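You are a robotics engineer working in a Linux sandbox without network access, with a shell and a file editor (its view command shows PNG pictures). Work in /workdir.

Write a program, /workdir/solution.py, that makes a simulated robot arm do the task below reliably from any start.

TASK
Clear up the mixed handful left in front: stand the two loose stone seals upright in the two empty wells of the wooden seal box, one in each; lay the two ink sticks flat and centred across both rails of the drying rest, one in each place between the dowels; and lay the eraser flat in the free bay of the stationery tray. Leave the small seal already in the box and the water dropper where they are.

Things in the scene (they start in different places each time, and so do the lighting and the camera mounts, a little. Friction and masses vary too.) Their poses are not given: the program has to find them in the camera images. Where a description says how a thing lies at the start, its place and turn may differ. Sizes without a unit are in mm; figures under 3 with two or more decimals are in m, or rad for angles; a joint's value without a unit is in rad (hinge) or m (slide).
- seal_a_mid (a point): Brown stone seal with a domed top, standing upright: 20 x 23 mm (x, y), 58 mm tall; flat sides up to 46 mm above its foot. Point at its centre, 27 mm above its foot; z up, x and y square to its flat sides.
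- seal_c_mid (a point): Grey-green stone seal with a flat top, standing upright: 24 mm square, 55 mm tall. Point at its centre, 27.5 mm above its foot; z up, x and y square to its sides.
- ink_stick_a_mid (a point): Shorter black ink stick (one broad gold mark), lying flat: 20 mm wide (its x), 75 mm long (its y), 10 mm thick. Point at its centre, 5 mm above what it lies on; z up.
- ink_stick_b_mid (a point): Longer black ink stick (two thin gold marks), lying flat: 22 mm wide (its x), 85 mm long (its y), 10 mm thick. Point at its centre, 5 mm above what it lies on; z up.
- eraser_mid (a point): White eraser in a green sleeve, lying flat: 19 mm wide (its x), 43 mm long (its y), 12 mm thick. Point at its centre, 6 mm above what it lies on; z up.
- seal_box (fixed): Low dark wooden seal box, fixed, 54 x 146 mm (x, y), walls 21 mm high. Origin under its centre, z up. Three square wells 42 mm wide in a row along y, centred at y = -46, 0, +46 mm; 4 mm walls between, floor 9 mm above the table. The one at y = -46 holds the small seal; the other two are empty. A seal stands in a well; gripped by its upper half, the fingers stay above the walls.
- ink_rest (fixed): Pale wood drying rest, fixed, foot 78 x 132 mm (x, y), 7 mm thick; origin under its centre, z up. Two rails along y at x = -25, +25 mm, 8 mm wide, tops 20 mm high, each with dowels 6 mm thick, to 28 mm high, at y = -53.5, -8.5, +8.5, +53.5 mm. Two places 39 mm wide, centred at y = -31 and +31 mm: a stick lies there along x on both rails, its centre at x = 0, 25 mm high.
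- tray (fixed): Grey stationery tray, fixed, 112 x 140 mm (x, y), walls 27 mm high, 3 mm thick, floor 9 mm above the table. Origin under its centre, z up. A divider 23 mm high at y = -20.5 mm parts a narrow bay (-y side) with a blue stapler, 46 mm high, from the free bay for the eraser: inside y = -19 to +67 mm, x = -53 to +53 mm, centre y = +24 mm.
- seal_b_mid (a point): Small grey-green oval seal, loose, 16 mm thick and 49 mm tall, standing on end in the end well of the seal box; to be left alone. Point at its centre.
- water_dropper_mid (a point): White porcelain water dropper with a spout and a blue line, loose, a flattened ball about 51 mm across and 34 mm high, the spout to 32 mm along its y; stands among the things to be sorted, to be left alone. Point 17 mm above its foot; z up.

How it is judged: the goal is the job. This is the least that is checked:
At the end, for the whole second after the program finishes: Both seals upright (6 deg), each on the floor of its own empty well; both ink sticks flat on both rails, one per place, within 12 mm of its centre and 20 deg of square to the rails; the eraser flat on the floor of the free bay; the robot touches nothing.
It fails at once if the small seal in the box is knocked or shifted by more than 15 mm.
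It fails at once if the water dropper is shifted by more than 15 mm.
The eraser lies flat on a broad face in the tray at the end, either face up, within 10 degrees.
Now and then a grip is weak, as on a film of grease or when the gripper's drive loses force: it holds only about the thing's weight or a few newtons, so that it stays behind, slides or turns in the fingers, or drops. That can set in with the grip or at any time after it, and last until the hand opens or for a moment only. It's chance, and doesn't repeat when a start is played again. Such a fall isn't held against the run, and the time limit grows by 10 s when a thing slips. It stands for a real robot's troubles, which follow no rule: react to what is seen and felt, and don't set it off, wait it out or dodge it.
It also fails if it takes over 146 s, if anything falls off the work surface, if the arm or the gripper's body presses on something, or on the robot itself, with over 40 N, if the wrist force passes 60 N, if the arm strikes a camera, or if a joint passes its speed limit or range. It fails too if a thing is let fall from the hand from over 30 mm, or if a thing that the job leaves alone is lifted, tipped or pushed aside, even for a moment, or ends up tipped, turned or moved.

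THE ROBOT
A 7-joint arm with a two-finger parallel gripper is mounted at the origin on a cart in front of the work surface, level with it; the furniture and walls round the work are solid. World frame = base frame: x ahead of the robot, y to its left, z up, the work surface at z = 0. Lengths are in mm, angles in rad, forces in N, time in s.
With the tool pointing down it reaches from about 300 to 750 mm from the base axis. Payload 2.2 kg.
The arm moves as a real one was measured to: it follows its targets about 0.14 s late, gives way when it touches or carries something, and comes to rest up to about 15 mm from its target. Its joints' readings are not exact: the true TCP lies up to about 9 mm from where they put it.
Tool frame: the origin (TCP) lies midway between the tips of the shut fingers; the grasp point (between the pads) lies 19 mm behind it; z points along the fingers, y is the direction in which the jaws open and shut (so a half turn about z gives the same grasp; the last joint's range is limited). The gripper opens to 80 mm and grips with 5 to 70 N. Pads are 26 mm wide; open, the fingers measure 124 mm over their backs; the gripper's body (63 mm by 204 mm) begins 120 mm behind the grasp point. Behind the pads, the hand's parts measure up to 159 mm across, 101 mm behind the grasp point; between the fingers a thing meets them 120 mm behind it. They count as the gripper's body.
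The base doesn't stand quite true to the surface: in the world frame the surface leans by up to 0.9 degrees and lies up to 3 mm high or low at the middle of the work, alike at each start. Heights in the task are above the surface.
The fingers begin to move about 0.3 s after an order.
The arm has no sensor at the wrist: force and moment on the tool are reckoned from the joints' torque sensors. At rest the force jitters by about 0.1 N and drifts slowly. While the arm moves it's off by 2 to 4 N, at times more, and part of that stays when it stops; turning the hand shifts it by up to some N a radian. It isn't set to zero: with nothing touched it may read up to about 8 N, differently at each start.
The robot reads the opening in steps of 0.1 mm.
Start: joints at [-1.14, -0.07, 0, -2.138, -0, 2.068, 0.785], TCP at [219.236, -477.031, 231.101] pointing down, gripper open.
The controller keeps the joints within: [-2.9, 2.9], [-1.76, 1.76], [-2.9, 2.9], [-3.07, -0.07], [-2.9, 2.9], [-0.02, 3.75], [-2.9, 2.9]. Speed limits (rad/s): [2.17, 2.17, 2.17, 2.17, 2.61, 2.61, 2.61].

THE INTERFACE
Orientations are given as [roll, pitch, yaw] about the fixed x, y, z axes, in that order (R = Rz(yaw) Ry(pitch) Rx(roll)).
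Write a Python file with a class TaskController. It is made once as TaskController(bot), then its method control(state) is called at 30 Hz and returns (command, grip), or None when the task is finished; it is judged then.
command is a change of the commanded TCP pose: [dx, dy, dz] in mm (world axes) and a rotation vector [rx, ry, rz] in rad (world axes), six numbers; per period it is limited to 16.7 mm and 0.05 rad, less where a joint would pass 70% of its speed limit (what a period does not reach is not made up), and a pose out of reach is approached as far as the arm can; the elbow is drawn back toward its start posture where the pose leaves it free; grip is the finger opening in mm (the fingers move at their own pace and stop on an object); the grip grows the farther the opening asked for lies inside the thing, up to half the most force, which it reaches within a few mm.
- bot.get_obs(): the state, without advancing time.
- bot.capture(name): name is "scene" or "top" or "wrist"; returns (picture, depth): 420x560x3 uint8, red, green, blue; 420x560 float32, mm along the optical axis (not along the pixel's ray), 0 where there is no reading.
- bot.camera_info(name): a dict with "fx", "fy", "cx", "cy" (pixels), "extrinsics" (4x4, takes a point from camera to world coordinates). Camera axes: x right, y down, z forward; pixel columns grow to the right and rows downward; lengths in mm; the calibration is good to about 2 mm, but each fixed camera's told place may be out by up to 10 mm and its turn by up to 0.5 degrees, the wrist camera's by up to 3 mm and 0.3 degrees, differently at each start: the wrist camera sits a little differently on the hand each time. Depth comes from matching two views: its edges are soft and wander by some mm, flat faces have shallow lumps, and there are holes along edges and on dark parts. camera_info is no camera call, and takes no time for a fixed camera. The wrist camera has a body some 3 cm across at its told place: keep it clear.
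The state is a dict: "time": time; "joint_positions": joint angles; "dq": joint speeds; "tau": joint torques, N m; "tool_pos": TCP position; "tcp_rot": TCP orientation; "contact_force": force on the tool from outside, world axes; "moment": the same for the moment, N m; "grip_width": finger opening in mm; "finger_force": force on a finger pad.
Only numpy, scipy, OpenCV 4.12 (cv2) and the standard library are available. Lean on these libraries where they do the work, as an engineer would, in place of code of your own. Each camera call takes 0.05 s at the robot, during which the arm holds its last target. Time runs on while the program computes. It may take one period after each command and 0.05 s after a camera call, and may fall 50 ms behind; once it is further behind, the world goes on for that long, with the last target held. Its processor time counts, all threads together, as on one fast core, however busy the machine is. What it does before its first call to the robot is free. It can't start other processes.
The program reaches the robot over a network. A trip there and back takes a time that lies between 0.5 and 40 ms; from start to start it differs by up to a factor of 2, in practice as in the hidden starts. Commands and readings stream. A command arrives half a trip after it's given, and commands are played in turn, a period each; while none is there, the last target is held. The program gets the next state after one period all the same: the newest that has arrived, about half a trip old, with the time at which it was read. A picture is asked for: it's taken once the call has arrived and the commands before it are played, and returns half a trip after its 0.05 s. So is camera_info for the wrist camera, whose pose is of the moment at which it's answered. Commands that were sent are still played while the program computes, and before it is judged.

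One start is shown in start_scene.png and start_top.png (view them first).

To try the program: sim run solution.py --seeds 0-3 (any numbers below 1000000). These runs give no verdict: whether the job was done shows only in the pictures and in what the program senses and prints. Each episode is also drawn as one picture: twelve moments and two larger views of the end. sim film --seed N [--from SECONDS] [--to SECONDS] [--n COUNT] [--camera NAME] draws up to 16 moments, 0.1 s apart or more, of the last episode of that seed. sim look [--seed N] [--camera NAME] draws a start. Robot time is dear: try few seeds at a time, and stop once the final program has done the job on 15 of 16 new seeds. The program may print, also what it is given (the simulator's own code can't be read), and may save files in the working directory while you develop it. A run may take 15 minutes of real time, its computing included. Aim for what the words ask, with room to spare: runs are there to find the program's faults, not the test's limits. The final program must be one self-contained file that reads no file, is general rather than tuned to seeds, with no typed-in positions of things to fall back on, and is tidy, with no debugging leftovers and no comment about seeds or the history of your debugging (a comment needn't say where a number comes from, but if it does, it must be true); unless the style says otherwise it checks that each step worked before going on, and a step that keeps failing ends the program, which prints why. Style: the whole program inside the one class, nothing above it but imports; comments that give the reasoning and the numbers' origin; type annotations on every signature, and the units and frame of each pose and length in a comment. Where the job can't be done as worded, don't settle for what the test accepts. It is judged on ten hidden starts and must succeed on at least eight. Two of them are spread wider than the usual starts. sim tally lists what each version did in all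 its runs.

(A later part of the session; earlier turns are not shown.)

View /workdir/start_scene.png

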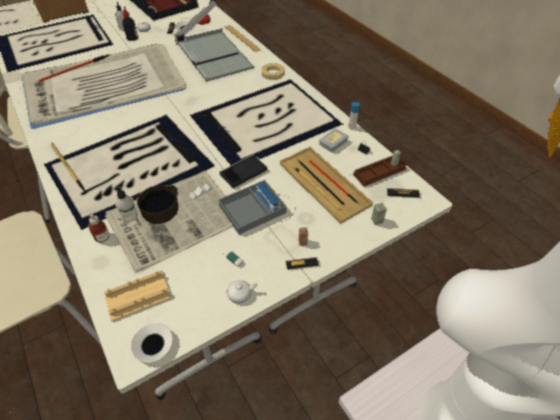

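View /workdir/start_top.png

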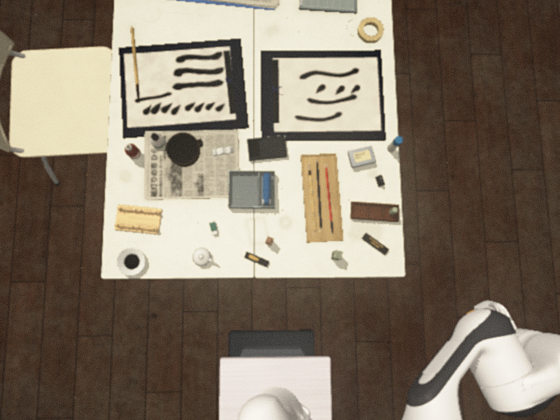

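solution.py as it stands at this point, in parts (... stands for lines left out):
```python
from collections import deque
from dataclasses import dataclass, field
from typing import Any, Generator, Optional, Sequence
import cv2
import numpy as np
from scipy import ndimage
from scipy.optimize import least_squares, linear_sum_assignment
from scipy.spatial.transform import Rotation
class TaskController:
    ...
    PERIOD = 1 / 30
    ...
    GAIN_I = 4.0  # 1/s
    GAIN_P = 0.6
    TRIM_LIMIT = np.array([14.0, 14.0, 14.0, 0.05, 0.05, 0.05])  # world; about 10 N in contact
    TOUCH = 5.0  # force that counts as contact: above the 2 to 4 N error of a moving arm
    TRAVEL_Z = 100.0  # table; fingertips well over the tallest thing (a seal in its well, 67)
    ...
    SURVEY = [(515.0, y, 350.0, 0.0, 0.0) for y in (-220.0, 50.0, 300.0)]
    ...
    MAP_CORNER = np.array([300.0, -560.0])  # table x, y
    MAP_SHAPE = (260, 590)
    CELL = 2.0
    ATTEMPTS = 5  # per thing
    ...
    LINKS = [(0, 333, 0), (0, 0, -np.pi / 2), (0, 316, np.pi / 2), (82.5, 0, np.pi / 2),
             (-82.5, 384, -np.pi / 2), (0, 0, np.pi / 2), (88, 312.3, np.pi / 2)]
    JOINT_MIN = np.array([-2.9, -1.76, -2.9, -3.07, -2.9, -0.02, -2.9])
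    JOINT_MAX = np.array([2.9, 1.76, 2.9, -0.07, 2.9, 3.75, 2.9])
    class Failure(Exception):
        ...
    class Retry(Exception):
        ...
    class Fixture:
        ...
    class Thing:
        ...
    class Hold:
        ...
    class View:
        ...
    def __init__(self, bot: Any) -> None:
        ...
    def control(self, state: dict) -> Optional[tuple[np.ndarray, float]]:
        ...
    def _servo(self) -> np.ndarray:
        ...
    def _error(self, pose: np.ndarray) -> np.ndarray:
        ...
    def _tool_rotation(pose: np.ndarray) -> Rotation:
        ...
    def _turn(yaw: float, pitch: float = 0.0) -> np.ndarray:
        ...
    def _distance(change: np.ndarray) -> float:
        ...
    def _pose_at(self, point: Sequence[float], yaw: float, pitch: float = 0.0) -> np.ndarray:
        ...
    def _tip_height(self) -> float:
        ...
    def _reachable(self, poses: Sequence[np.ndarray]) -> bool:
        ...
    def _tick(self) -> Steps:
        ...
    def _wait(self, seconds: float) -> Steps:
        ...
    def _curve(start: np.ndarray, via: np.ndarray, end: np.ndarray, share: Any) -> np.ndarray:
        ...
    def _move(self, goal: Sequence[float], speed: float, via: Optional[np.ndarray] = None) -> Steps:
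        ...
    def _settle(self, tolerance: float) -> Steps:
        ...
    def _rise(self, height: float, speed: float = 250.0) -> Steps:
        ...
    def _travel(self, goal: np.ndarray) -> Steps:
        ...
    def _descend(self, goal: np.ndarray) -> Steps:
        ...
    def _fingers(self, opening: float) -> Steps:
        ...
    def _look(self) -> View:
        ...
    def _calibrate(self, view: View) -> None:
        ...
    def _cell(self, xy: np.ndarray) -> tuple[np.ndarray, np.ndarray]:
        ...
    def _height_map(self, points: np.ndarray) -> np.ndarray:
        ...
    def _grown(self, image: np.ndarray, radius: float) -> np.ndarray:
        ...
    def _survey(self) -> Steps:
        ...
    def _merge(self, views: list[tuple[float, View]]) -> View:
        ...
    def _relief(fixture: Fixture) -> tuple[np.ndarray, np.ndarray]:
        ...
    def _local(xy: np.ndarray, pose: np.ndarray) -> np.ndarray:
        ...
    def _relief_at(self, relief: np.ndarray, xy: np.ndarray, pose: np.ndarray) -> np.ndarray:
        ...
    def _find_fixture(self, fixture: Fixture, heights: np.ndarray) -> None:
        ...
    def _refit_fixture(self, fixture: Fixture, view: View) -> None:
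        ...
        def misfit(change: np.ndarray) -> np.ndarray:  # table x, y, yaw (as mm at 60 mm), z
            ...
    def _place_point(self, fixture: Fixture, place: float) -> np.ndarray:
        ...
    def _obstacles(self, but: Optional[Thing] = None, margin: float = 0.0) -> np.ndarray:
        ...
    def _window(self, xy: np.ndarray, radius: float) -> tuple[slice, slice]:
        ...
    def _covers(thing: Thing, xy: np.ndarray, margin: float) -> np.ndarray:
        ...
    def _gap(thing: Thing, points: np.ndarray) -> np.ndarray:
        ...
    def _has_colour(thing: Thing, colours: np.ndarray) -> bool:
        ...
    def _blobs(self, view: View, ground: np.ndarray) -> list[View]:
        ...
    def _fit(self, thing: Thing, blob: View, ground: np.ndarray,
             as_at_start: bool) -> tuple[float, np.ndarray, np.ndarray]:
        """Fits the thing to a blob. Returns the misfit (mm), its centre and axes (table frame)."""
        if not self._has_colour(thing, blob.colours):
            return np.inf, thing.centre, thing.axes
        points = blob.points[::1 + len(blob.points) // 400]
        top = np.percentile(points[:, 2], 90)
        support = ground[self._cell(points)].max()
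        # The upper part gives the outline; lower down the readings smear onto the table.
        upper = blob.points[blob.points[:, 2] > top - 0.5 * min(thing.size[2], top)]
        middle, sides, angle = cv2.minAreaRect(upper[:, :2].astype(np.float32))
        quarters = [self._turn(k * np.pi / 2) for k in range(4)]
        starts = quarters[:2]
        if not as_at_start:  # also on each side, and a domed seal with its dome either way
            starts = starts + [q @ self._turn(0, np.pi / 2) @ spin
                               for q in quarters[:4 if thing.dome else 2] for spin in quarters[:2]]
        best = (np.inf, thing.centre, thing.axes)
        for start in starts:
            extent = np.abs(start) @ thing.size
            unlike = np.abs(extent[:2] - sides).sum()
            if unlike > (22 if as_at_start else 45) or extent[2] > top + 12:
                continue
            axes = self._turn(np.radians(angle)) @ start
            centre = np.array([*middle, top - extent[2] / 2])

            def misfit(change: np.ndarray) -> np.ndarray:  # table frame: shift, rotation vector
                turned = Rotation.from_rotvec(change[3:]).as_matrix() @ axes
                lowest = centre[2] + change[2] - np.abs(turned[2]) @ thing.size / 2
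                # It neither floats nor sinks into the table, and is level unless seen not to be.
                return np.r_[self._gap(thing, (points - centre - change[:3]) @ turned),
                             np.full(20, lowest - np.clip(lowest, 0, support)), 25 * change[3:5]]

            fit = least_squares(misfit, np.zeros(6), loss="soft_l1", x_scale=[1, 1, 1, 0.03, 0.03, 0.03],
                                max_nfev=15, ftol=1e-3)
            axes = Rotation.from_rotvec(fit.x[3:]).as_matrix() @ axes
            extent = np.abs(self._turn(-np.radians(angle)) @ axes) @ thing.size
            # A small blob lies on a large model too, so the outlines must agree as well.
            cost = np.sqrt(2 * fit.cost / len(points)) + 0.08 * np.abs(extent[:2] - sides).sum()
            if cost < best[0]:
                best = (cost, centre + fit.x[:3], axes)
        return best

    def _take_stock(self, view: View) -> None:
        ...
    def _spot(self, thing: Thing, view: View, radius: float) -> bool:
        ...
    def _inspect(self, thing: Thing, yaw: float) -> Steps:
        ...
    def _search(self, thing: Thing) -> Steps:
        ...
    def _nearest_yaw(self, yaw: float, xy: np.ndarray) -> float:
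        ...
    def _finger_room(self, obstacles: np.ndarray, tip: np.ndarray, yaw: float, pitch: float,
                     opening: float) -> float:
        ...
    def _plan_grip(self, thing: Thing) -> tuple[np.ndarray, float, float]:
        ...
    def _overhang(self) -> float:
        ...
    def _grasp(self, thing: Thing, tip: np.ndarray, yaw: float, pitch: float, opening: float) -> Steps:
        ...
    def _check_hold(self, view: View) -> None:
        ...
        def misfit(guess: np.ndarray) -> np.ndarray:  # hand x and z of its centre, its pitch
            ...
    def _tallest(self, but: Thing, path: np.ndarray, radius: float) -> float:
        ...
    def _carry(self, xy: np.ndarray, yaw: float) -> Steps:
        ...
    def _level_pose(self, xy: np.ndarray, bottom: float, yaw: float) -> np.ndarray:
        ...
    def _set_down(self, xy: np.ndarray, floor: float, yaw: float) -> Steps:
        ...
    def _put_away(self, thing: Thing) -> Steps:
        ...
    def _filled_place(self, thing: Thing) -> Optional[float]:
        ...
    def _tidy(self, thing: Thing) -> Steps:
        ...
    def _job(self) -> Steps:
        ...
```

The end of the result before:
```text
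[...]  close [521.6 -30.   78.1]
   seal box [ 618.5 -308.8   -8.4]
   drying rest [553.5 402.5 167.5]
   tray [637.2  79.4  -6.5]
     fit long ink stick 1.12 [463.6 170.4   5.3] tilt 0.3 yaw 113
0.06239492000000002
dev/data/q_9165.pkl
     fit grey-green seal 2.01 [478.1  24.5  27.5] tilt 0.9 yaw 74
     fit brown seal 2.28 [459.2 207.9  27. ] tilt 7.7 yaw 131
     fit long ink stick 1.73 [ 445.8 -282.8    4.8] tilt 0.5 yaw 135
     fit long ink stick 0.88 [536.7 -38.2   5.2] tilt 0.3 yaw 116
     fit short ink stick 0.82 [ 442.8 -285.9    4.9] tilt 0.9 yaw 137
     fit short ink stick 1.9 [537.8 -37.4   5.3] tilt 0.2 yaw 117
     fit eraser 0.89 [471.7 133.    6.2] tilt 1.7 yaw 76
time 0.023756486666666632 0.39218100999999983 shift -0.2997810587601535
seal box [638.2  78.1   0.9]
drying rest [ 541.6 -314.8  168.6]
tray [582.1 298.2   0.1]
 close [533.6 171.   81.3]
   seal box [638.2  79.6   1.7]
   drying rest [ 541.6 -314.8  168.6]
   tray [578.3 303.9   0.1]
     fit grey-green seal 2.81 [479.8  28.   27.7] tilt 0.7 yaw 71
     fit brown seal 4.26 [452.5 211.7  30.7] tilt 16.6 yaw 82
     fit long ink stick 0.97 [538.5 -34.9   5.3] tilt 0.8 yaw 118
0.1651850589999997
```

```bash
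cd /workdir; python3 - <<'E'
s=open('solution.py').read()
s=s.replace("""            axes = Rotation.from_rotvec(fit.x[3:]).as_matrix() @ axes
            extent =""","""            # The tilt of a standing seal shows poorly from above, but it cannot rest at a small one.
            if extent[2] > 40 and np.linalg.norm(fit.x[3:5]) < 0.22:
                fit.x[3:5] = 0
            axes = Rotation.from_rotvec(fit.x[3:]).as_matrix() @ axes
            extent =""")
open('solution.py','w').write(s)
E
cat > dev/tail.py <<'E'

import pickle as _pk, time as _tm
np.set_printoptions(precision=1,suppress=True,linewidth=200)
_Base=TaskController
class _Bot:
    def __init__(s,b): s.b=b;s.caps=[]
    def capture(s,n): s.c=s.b.capture(n);return s.c
    def camera_info(s,n): s.i=s.b.camera_info(n);return s.i
    def get_obs(s): s.o=s.b.get_obs();return s.o
class TaskController(_Base):
    def __init__(s,bot):
        s.log=[];s.caps=[];super().__init__(_Bot(bot));s.id=int(abs(s.state['contact_force'][0])*1e4)
    def P(s,*a): print(f"[{s.state['time']:.1f}]",*a)
    def control(s,st):
        try: r=super().control(st)
        except Exception:
            import traceback;print(traceback.format_exc());r=None
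        s.log.append((dict(st),s.pose.copy(),s.trim.copy(),s.grip,bool(s.hold)))
        if r is None:
            _pk.dump((s.caps,s.log),open(f'dev/data/r_{s.id}.pkl','wb'));print('log',s.id)
        return r
    def _look(s):
        snap=dict(things=[(t.centre.copy(),t.axes.copy(),t.place) for t in s.things],fix=[f.pose.copy() for f in s.fixtures],shift=s.camera_shift,hold=s.hold and (s.things.index(s.hold.thing),s.hold.axes.copy(),s.hold.centre.copy(),s.hold.pitch))
        v=super()._look();s.caps.append(('wrist',*s.bot.c,s.bot.i,s.bot.o,snap));return v
    def _spot(s,t,v,r):
        c=t.centre.copy();k=super()._spot(t,v,r);f=t.home
        s.P('#%d spot'%(len(s.caps)-1),t.name,k,t.centre,'d',t.centre-c,'tilt',np.degrees(np.arccos(t.axes[2,2])).round(1),'local',s._local(t.centre,f.pose),round((np.degrees(np.arctan2(t.axes[1,0],t.axes[0,0])-f.pose[2])+45)%90-45));return k
    def _check_hold(s,v):
        h=s.hold;c,p=h.centre.copy(),h.pitch;r=super()._check_hold(v);s.P('#%d hold'%(len(s.caps)-1),c,round(np.degrees(p),1),'->',h.centre,round(np.degrees(h.pitch),1),'w',round(s.state['grip_width'],1),'F',round(s.state['finger_force'],1));return r
    def _refit_fixture(s,f,v):
        p=f.pose.copy();super()._refit_fixture(f,v)
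        if s.hold: s.P('  refit',f.name,(f.pose-p)*[1,1,57.3])
    def _descend(s,g):
        f=s.state['contact_force'][2];r=yield from super()._descend(g);s.P('  descend',-s._error(g)[:3],'dF',round(s.state['contact_force'][2]-f,1),'open',round(s.grip));return r
E
cat > dev/go.sh <<'E'
cd /workdir; cat solution.py dev/tail.py $2 > dev/logged.py; sim run dev/logged.py --seeds $1
E
bash dev/go.sh 0-1
```

```text
seed 0: stopped at 24.90 s: the arm or the gripper's body pressed on something with over 40 N (arm wrist2 on ink_rest_c7) (24.9 s, 0.72 s of it while the program computed)
  peaks (forces smoothed over 0.04 s; joint_speed as a share of its limit): {'wrist_N': 5.38, 'joint_speed': 0.44}
  printed:
    [11.4] #3 spot grey-green seal True [492.  201.1  28.2] d [1.3 5.9 0.2] tilt 178.3 local [-243.6  456.2] -20
    [14.5]   descend [-0.8  0.3 -0.2] dF 0.7 open 44
    [16.4] #4 hold [-0.4 -0.  -3.2] -178.3 -> [-0.5  0.  -3. ] -179.7 w 21.9 F 35.0
    [20.7] #5 hold [-0.5  0.  -3. ] -179.7 -> [-7.8  0.  -1.2] -146.6 w 21.9 F 35.0
    [20.7]   refit seal box [0.1 0.  0.9]
seed 1: stopped at 38.40 s: the arm or the gripper's body pressed on something with over 40 N (arm wrist2 on clip_tin_c0) (38.4 s, 1.16 s of it while the program computed)
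  peaks (forces smoothed over 0.04 s; joint_speed as a share of its limit): {'wrist_N': 5.84, 'joint_speed': 0.59}
  printed:
    [11.6] #3 spot grey-green seal True [598.8 -33.   27.7] d [-0.2  4.8 -0.3] tilt 0.0 local [-68.7 -99. ] -36
    [14.5]   descend [-1.1  0.6  0.6] dF -1.4 open 44
    [16.0] #4 hold [-0.3 -0.  -3.1] 0.0 -> [-1.4  0.  -3.3] 0.7 w 21.9 F 35.0
    [19.5] #5 hold [-1.4  0.  -3.3] 0.7 -> [-10.5   0.   -0.5] 44.1 w 21.9 F 35.0
    [19.5]   refit seal box [-1.  -0.4  0.3]
    [24.6]   descend [ 0.  -1.4  0.5] dF 0.3 open 0
    [27.6] #6 spot grey-green seal True [651.2  73.5  28.6] d [ 7.  -4.4 -7.9] tilt 107.1 local [ 6.2 -6.1] -1
    27.6 s, grey-green seal: it does not lie properly
    [28.7] #7 spot grey-green seal True [651.   72.2  29. ] d [-0.2 -1.3  0.4] tilt 107.2 local [ 5.8 -7.4] -1
    [31.3]   descend [-1.   0.1  0.5] dF 1.9 open 46
    [33.0] #8 hold [-0.2  0.  -3.1] 107.2 -> [ 0.1  0.  -2.7] 107.8 w 21.6 F 34.9
    [34.0] #9 hold [ 0.1  0.  -2.7] 107.8 -> [-0.1  0.  -2.6] 107.7 w 21.6 F 34.9
    [34.0]   refit seal box [ 0.2 -0.4  0. ]
seed 0 drawn, picture: /workdir/pics/film_11_0.png
seed 1 drawn, picture: /workdir/pics/film_11_1.png
2 run
```

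```bash
cd /workdir; cat > dev/show.py <<'E'
import pickle,sys,cv2,numpy as np
# show.py id idx...
caps,log=pickle.load(open(f'dev/data/r_{sys.argv[1]}.pkl','rb'))
rows=[]
for i in map(int,sys.argv[2:]):
    n,im,d,ci,st,_=caps[i]
    v,u=np.mgrid[:420,:560];P=np.dstack([(u-ci['cx'])/ci['fx']*d,(v-ci['cy'])/ci['fy']*d,d]);E=ci['extrinsics'];W=P@E[:3,:3].T+E[:3,3]
    h=cv2.applyColorMap(np.clip((W[...,2]+10)*1.8,0,255).astype(np.uint8),cv2.COLORMAP_TURBO);h[d==0]=0
    r=cv2.resize(np.hstack([im[60:380,100:460,::-1],h[60:380,100:460]]),None,fx=1.4,fy=1.4,interpolation=cv2.INTER_CUBIC);cv2.putText(r,f"#{i} t={st['time']:.1f}",(5,20),0,.7,(255,0,255),2);rows.append(r)
if len(rows)%2: rows.append(rows[0]*0)
cv2.imwrite('m.png',np.vstack([np.hstack(rows[i:i+2]) for i in range(0,len(rows),2)]))
E
ls dev/data; sim film --seed 1 --from 15.5 --to 27 --n 16 --camera wrist
```

```text
q_1371.pkl
q_15886.pkl
q_33817.pkl
q_4192.pkl
q_6267.pkl
q_9165.pkl
servo.pkl
picture: /workdir/pics/part_0_1.png
```

View /workdir/pics/part_0_1.png

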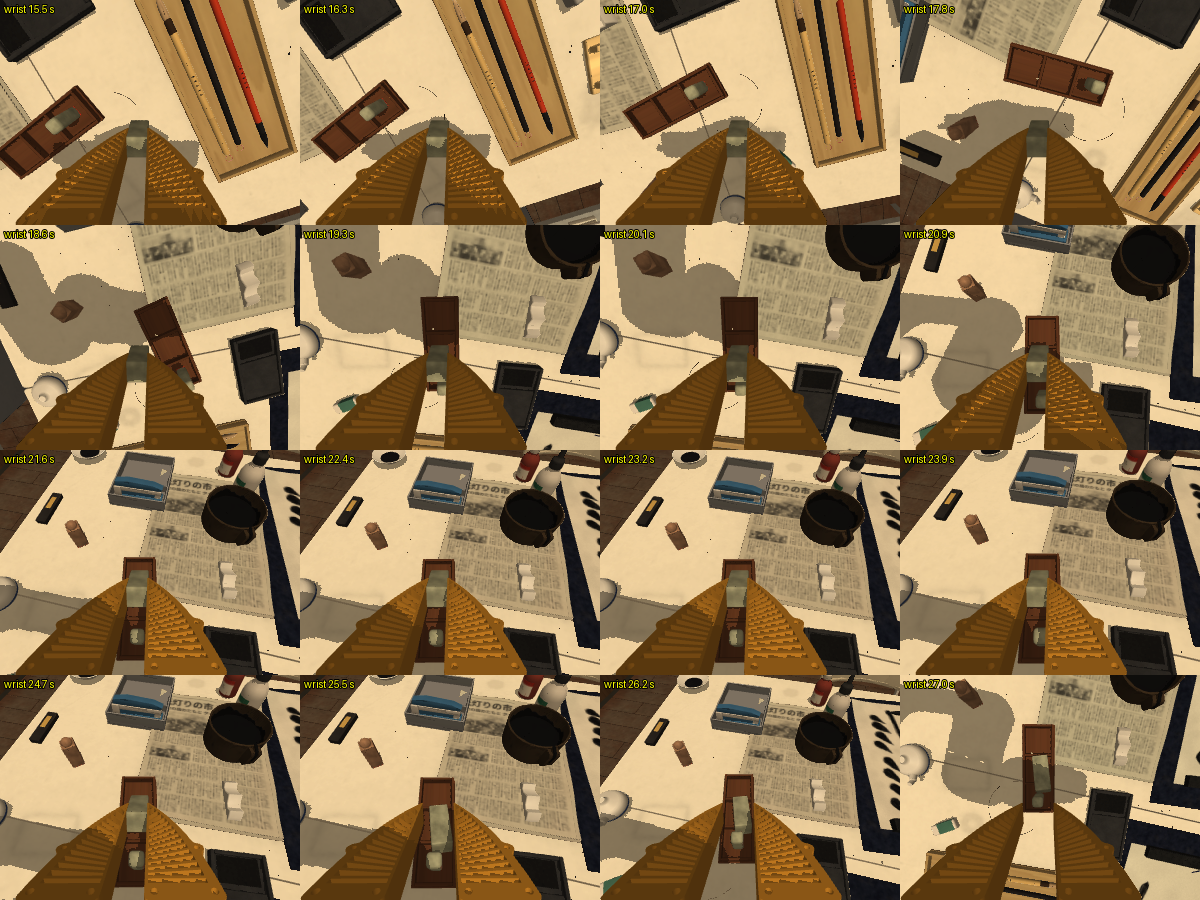

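```bash
cd /workdir; python3 - <<'E'
s=open('solution.py').read()
s=s.replace("""            extent = np.abs(self._turn(-np.radians(angle)) @ axes) @ thing.size
""","""            if not thing.dome and axes[2, 2] < 0:  # a plain block looks the same upside down
                axes = axes * [1, -1, -1]
            extent = np.abs(self._turn(-np.radians(angle)) @ axes) @ thing.size
""")
open('solution.py','w').write(s)
s=open('dev/tail.py').read()
s=s.replace("s.bot.o,snap));return v","s.bot.o,snap))\n        with open(f'dev/data/c_{s.id}.pkl','ab' if len(s.caps)>1 else 'wb') as f: _pk.dump(s.caps[-1],f)\n        return v")
s=s.replace("_pk.dump((s.caps,s.log),open(f'dev/data/r_{s.id}.pkl','wb'));print('log',s.id)","_pk.dump(s.log,open(f'dev/data/r_{s.id}.pkl','wb'))")
s=s.replace("*1e4)\n","*1e4);print('log',s.id)\n")
open('dev/tail.py','w').write(s)
s=open('dev/show.py').read()
s=s.replace("caps,log=pickle.load(open(f'dev/data/r_{sys.argv[1]}.pkl','rb'))","from rep import load\ncaps=load(sys.argv[1])")
open('dev/show.py','w').write(s)
E
cat > dev/rep.py <<'E'
import sys,pickle,glob,time,numpy as np,cv2
sys.path.insert(0,'/workdir')
from solution import TaskController as T
np.set_printoptions(precision=1,suppress=True,linewidth=200)
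def load(i):
    f=open(f'/workdir/dev/data/c_{i}.pkl','rb');o=[]
    try:
        while 1:o.append(pickle.load(f))
    except EOFError: return o
class Bot:
    def set(s,c): s.c=c
    def capture(s,n): return s.c[1],s.c[2]
    def camera_info(s,n): return s.c[3]
    def get_obs(s): return s.c[4]
def make(caps,cls=T):
    b=Bot();b.set(caps[0]);c=cls(b);vs=[]
    for k in caps[:3]: b.set(k);vs.append((k[4]['tool_pos'][1],c._look()))
    v=c._merge(vs);c._calibrate(v);c._take_stock(v);return c
def at(c,cap):
    c.bot.set(cap);c.state=cap[4];s=cap[5]
    for t,(p,a,pl) in zip(c.things,s['things']): t.centre,t.axes,t.place=p.copy(),a.copy(),pl
    for f,p in zip(c.fixtures,s['fix']): f.pose=p.copy()
    h=s['hold'];c.hold=h and c.Hold(c.things[h[0]],h[1].copy(),h[2].copy(),h[3])
    return c._look()
E
cat > dev/nohold.py <<'E'
_B2=TaskController
class TaskController(_B2):
    def _check_hold(s,v):
        h=s.hold;c,p=h.centre.copy(),h.pitch;super()._check_hold(v);h.centre,h.pitch=c,p
E
bash dev/go.sh 0-1 dev/nohold.py
```

```text
seed 0: ran (87.0 s, 2.22 s of it while the program computed)
  peaks (forces smoothed over 0.04 s; joint_speed as a share of its limit): {'wrist_N': 10.2, 'joint_speed': 0.67}
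  printed:
    log 15886
    [11.3] #3 spot grey-green seal True [492.5 201.2  28.2] d [1.5 6.7 0.3] tilt 2.2 local [-243.2  456.4] -22
    [14.3]   descend [-0.9  0.1 -0.3] dF 0.2 open 46
    [15.8] #4 hold [-0.5 -0.  -3.2] 0.6 -> [-0.2  0.  -3.9] 0.1 w 21.9 F 35.0
    [20.3] #5 hold [-0.5 -0.  -3.2] 0.6 -> [-15.1   0.    5.7] 74.7 w 21.9 F 35.0
    [20.3]   refit seal box [ 0.1 -0.   0.9]
    [23.7]   descend [ 0.5 -0.5  2. ] dF 5.6 open 0
    [26.2] #6 spot grey-green seal True [ 590.6 -308.2   37.2] d [ 0.4 -1.5  0.7] tilt 0.0 local [ 0.1 -1.4] 1
    [28.3] #7 spot brown seal True [540.5  47.3  27.4] d [1.5 1.7 0.1] tilt 0.0 local [-144.3  327.3] 9
    [31.1]   descend [-1.4 -0.5 -1.2] dF 0.5 open 43
    [32.6] #8 hold [ 0.5 -0.  -0.6] 0.0 -> [ 1.7  0.  -0.1] 1.5 w 17.7 F 35.0
    [34.9] #9 hold [ 0.5 -0.  -0.6] 0.0 -> [-11.2   0.    4.3] 56.4 w 17.7 F 35.0
    [34.9]   refit seal box [0.3 0.8 0.1]
    [37.7]   descend [-1.2  0.9  0.6] dF 1.6 open 0
    [40.2] #10 spot brown seal True [ 601.1 -260.7   36.7] d [-2.4  1.  -1.3] tilt 0.0 local [-2.2 46.4] 0
    [43.1] #11 spot long ink stick True [496.4 -25.4   5.4] d [1.4 7.3 0.1] tilt 1.0 local [174.2 110.1] 35
    [46.0]   descend [-0.7 -0.3  0.6] dF -0.4 open 42
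    [47.9] #12 hold [-0.3  0.   3. ] 0.1 -> [-2.3  0.   3.1] 0.1 w 19.5 F 35.0
    [50.7] #13 hold [-0.3  0.   3. ] 0.1 -> [-2.  0.  3.] 0.0 w 19.5 F 35.0
    [50.7]   refit drying rest [-0.8  0.4  0. ]
    [52.8]   descend [-1.4 -0.3  0.7] dF -1.9 open 0
    [55.3] #14 spot long ink stick True [652.9 134.   25.3] d [-1.2  0.4  0.3] tilt 1.0 local [  1.6 -29.5] 0
    [57.1] #15 spot short ink stick True [432.3 106.3   5. ] d [ 2.   7.6 -0.1] tilt 0.3 local [223.9 -25.4] -44
    [60.0]   descend [-0.6 -0.6  0.7] dF -0.1 open 40
    [61.9] #16 hold [-0.2  0.   3.2] -0.1 -> [-2.   0.   3.2] 0.1 w 17.5 F 35.0
    [64.3] #17 hold [-0.2  0.   3.2] -0.1 -> [-2.   0.   3.1] 0.2 w 17.5 F 35.0
    [64.3]   refit drying rest [-1.1  0.1  0. ]
    [65.9]   descend [-1.  -0.8  0.7] dF 0.3 open 0
    [68.4] #18 spot short ink stick True [657.4  74.3  24.8] d [-2.5  0.3 -0.2] tilt 0.7 local [ 2.6 30.7] 1
    [71.7] #19 spot eraser True [ 429.5 -165.6    6.7] d [ 3.1 -0.4  0.4] tilt 2.0 local [ -61.5 -492.1] 5
    [74.2]   descend [-1.2  0.5 -1.3] dF 11.0 open 39
    [75.7] #20 hold [-0.2 -0.   4.9] -1.1 -> [1.2 0.  5.9] 0.1 w 15.6 F 35.0
    [79.8] #21 hold [-0.2 -0.   4.9] -1.1 -> [1.1 0.  5.7] -0.3 w 15.6 F 35.0
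    [79.8]   refit tray [-0.6  0.2 -0.4]
    [82.8]   descend [-0.1  0.2  1. ] dF 2.9 open 0
    [85.4] #22 spot eraser True [602.9 326.4  15.8] d [3.8 0.6 0.8] tilt 1.4 local [ 3.3 24.9] -1
    85.4 s, done: all five things were seen in their places
seed 1: ran (86.52 s, 2.17 s of it while the program computed)
  peaks (forces smoothed over 0.04 s; joint_speed as a share of its limit): {'wrist_N': 8.31, 'joint_speed': 0.53}
  printed:
    log 4192
    [11.6] #3 spot grey-green seal True [598.6 -33.   27.7] d [-0.3  4.8 -0.3] tilt 1.2 local [-68.9 -99. ] -34
    [14.5]   descend [-1.1  0.8  0.6] dF -1.5 open 44
    [16.0] #4 hold [-0.2 -0.  -3.1] 1.1 -> [-1.3  0.  -3.3] 0.1 w 22.0 F 35.0
    [19.5] #5 hold [-0.2 -0.  -3.1] 1.1 -> [-16.3   0.    6.8] 77.1 w 22.0 F 35.0
    [19.5]   refit seal box [-1.  -0.4  0.6]
    [21.1]   descend [0.4 0.3 0.7] dF 5.8 open 0
    [23.4] #6 spot grey-green seal True [644.1  77.6  36.6] d [-0.2 -0.3  0.1] tilt 0.0 local [ 0.3 -0.7] -3
    [25.3] #7 spot brown seal True [513.3 168.7  27.2] d [-1.   1.6  0.7] tilt 0.0 local [-107.1  117.1] 27
    [28.3]   descend [-1.1 -0.4  0.2] dF 0.5 open 40
    [29.7] #8 hold [-0.8  0.  -3.3] 0.0 -> [-1.7  0.  -3.6] 4.5 w 17.7 F 35.0
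    [31.9] #9 hold [-0.8  0.  -3.3] 0.0 -> [-12.7   0.    1.3] 58.5 w 17.7 F 35.0
    [31.9]   refit seal box [ 0.4 -0.2  0. ]
    [33.3]   descend [ 1.5  0.1 -0.4] dF -1.1 open 0
    [35.6] #10 spot brown seal True [634.7 121.7  36. ] d [ 0.8 -1.1 -2. ] tilt 0.0 local [ 0.6 44.7] 1
    [39.4] #11 spot long ink stick True [ 437.9 -295.8    5.4] d [0.4 1.2 0.3] tilt 0.2 local [-141.    10.3] 37
    [42.4]   descend [-0.7  0.8  0.5] dF -0.8 open 42
    [44.1] #12 hold [-0.3 -0.   2.7] 0.1 -> [0.8 0.  3.3] 1.3 w 19.4 F 35.0
    [46.1] #13 hold [-0.3 -0.   2.7] 0.1 -> [0.6 0.  3.2] 1.3 w 19.4 F 35.0
    [46.1]   refit drying rest [-0.5  0.3  1.6]
    [47.5]   descend [1.1 0.  0.5] dF 14.6 open 0
    [50.0] #14 spot long ink stick True [ 578.2 -349.    25.4] d [3.2 0.1 0.4] tilt 0.1 local [  3.3 -31.1] 0
    [54.0] #15 spot short ink stick True [425.6 227.5   4.9] d [-0.8 -1.1  0.4] tilt 0.1 local [-180.6  536.2] 4
    [57.2]   descend [-1.  -0.6  0.6] dF -0.8 open 40
    [58.9] #16 hold [-11.7  -0.    2.7] -0.1 -> [-12.2   0.    3.5] 0.4 w 17.5 F 35.0
    [64.6] #17 hold [-11.7  -0.    2.7] -0.1 -> [-12.1   0.    3.3] 0.3 w 17.5 F 35.0
    [64.6]   refit drying rest [0.1 0.1 0.2]
    [67.2]   descend [ 1.9 -1.   0. ] dF 4.2 open 0
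    [69.7] #18 spot short ink stick True [ 580.7 -286.7   24.8] d [ 2.4 -0.  -0.2] tilt 1.8 local [ 2.3 31. ] 0
    [71.3] #19 spot eraser True [503.2 -55.    6.5] d [-1.   1.4  0.4] tilt 0.6 local [ -88.1 -393.2] 33
    [74.2]   descend [-1.2  0.1 -0. ] dF 0.0 open 39
    [76.1] #20 hold [-0.1  0.   3.4] -0.6 -> [0.  0.  3.8] 0.2 w 15.5 F 35.0
    [79.4] #21 hold [-0.1  0.   3.4] -0.6 -> [-0.1  0.   3.6] -0.1 w 15.5 F 35.0
    [79.4]   refit tray [-0.2 -0.3  0.3]
    [82.3]   descend [-0.   0.3  1.2] dF 4.1 open 0
    [85.0] #22 spot eraser True [592.2 363.2  15.6] d [2.2 1.2 0.6] tilt 0.8 local [ 2.  25.3] 0
    85.0 s, done: all five things were seen in their places
seed 0 drawn, picture: /workdir/pics/film_13_0.png
seed 1 drawn, picture: /workdir/pics/film_13_1.png
2 run
```

View /workdir/pics/film_13_0.png

```bash
cd /workdir; cat > dev/h.py <<'E'
from rep import *
tiles=[]
for a in sys.argv[1:]:
    i,ks=a.split(':');caps=load(i);c=make(caps)
    for k in map(int,ks.split(',')):
        v=at(c,caps[k]);p=v.gripped[abs(v.gripped[:,1])<c.state['grip_width']/2-4]
        im=np.full((400,400,3),255,np.uint8);px=lambda x,z:(int(200+x*3),int(200-z*3))
        for x,y,z in p: cv2.circle(im,px(x,z),1,(0,0,0),-1)
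        c._check_hold(v);h=c.hold;e=abs(h.axes)@h.thing.size/2
        q=np.array([[1,0,1],[1,0,-1],[-1,0,-1],[-1,0,1]])*e@c._turn(0,h.pitch).T+h.centre
        cv2.polylines(im,[np.array([px(x,z) for x,y,z in q])],True,(0,0,255));cv2.putText(im,f'{i}#{k} {len(p)} {np.degrees(h.pitch):.1f}',(5,20),0,.6,(255,0,0))
        im[280:,:120]=caps[k][1][190:310,210:330,::-1];tiles.append(im)
while len(tiles)%4: tiles.append(tiles[0]*0)
cv2.imwrite('m.png',np.vstack([np.hstack(tiles[i:i+4]) for i in range(0,len(tiles),4)]))
E
python3 dev/h.py 15886:4,5,8,9,12,13,20,21 4192:4,5,8,9
```

View /workdir/m.png

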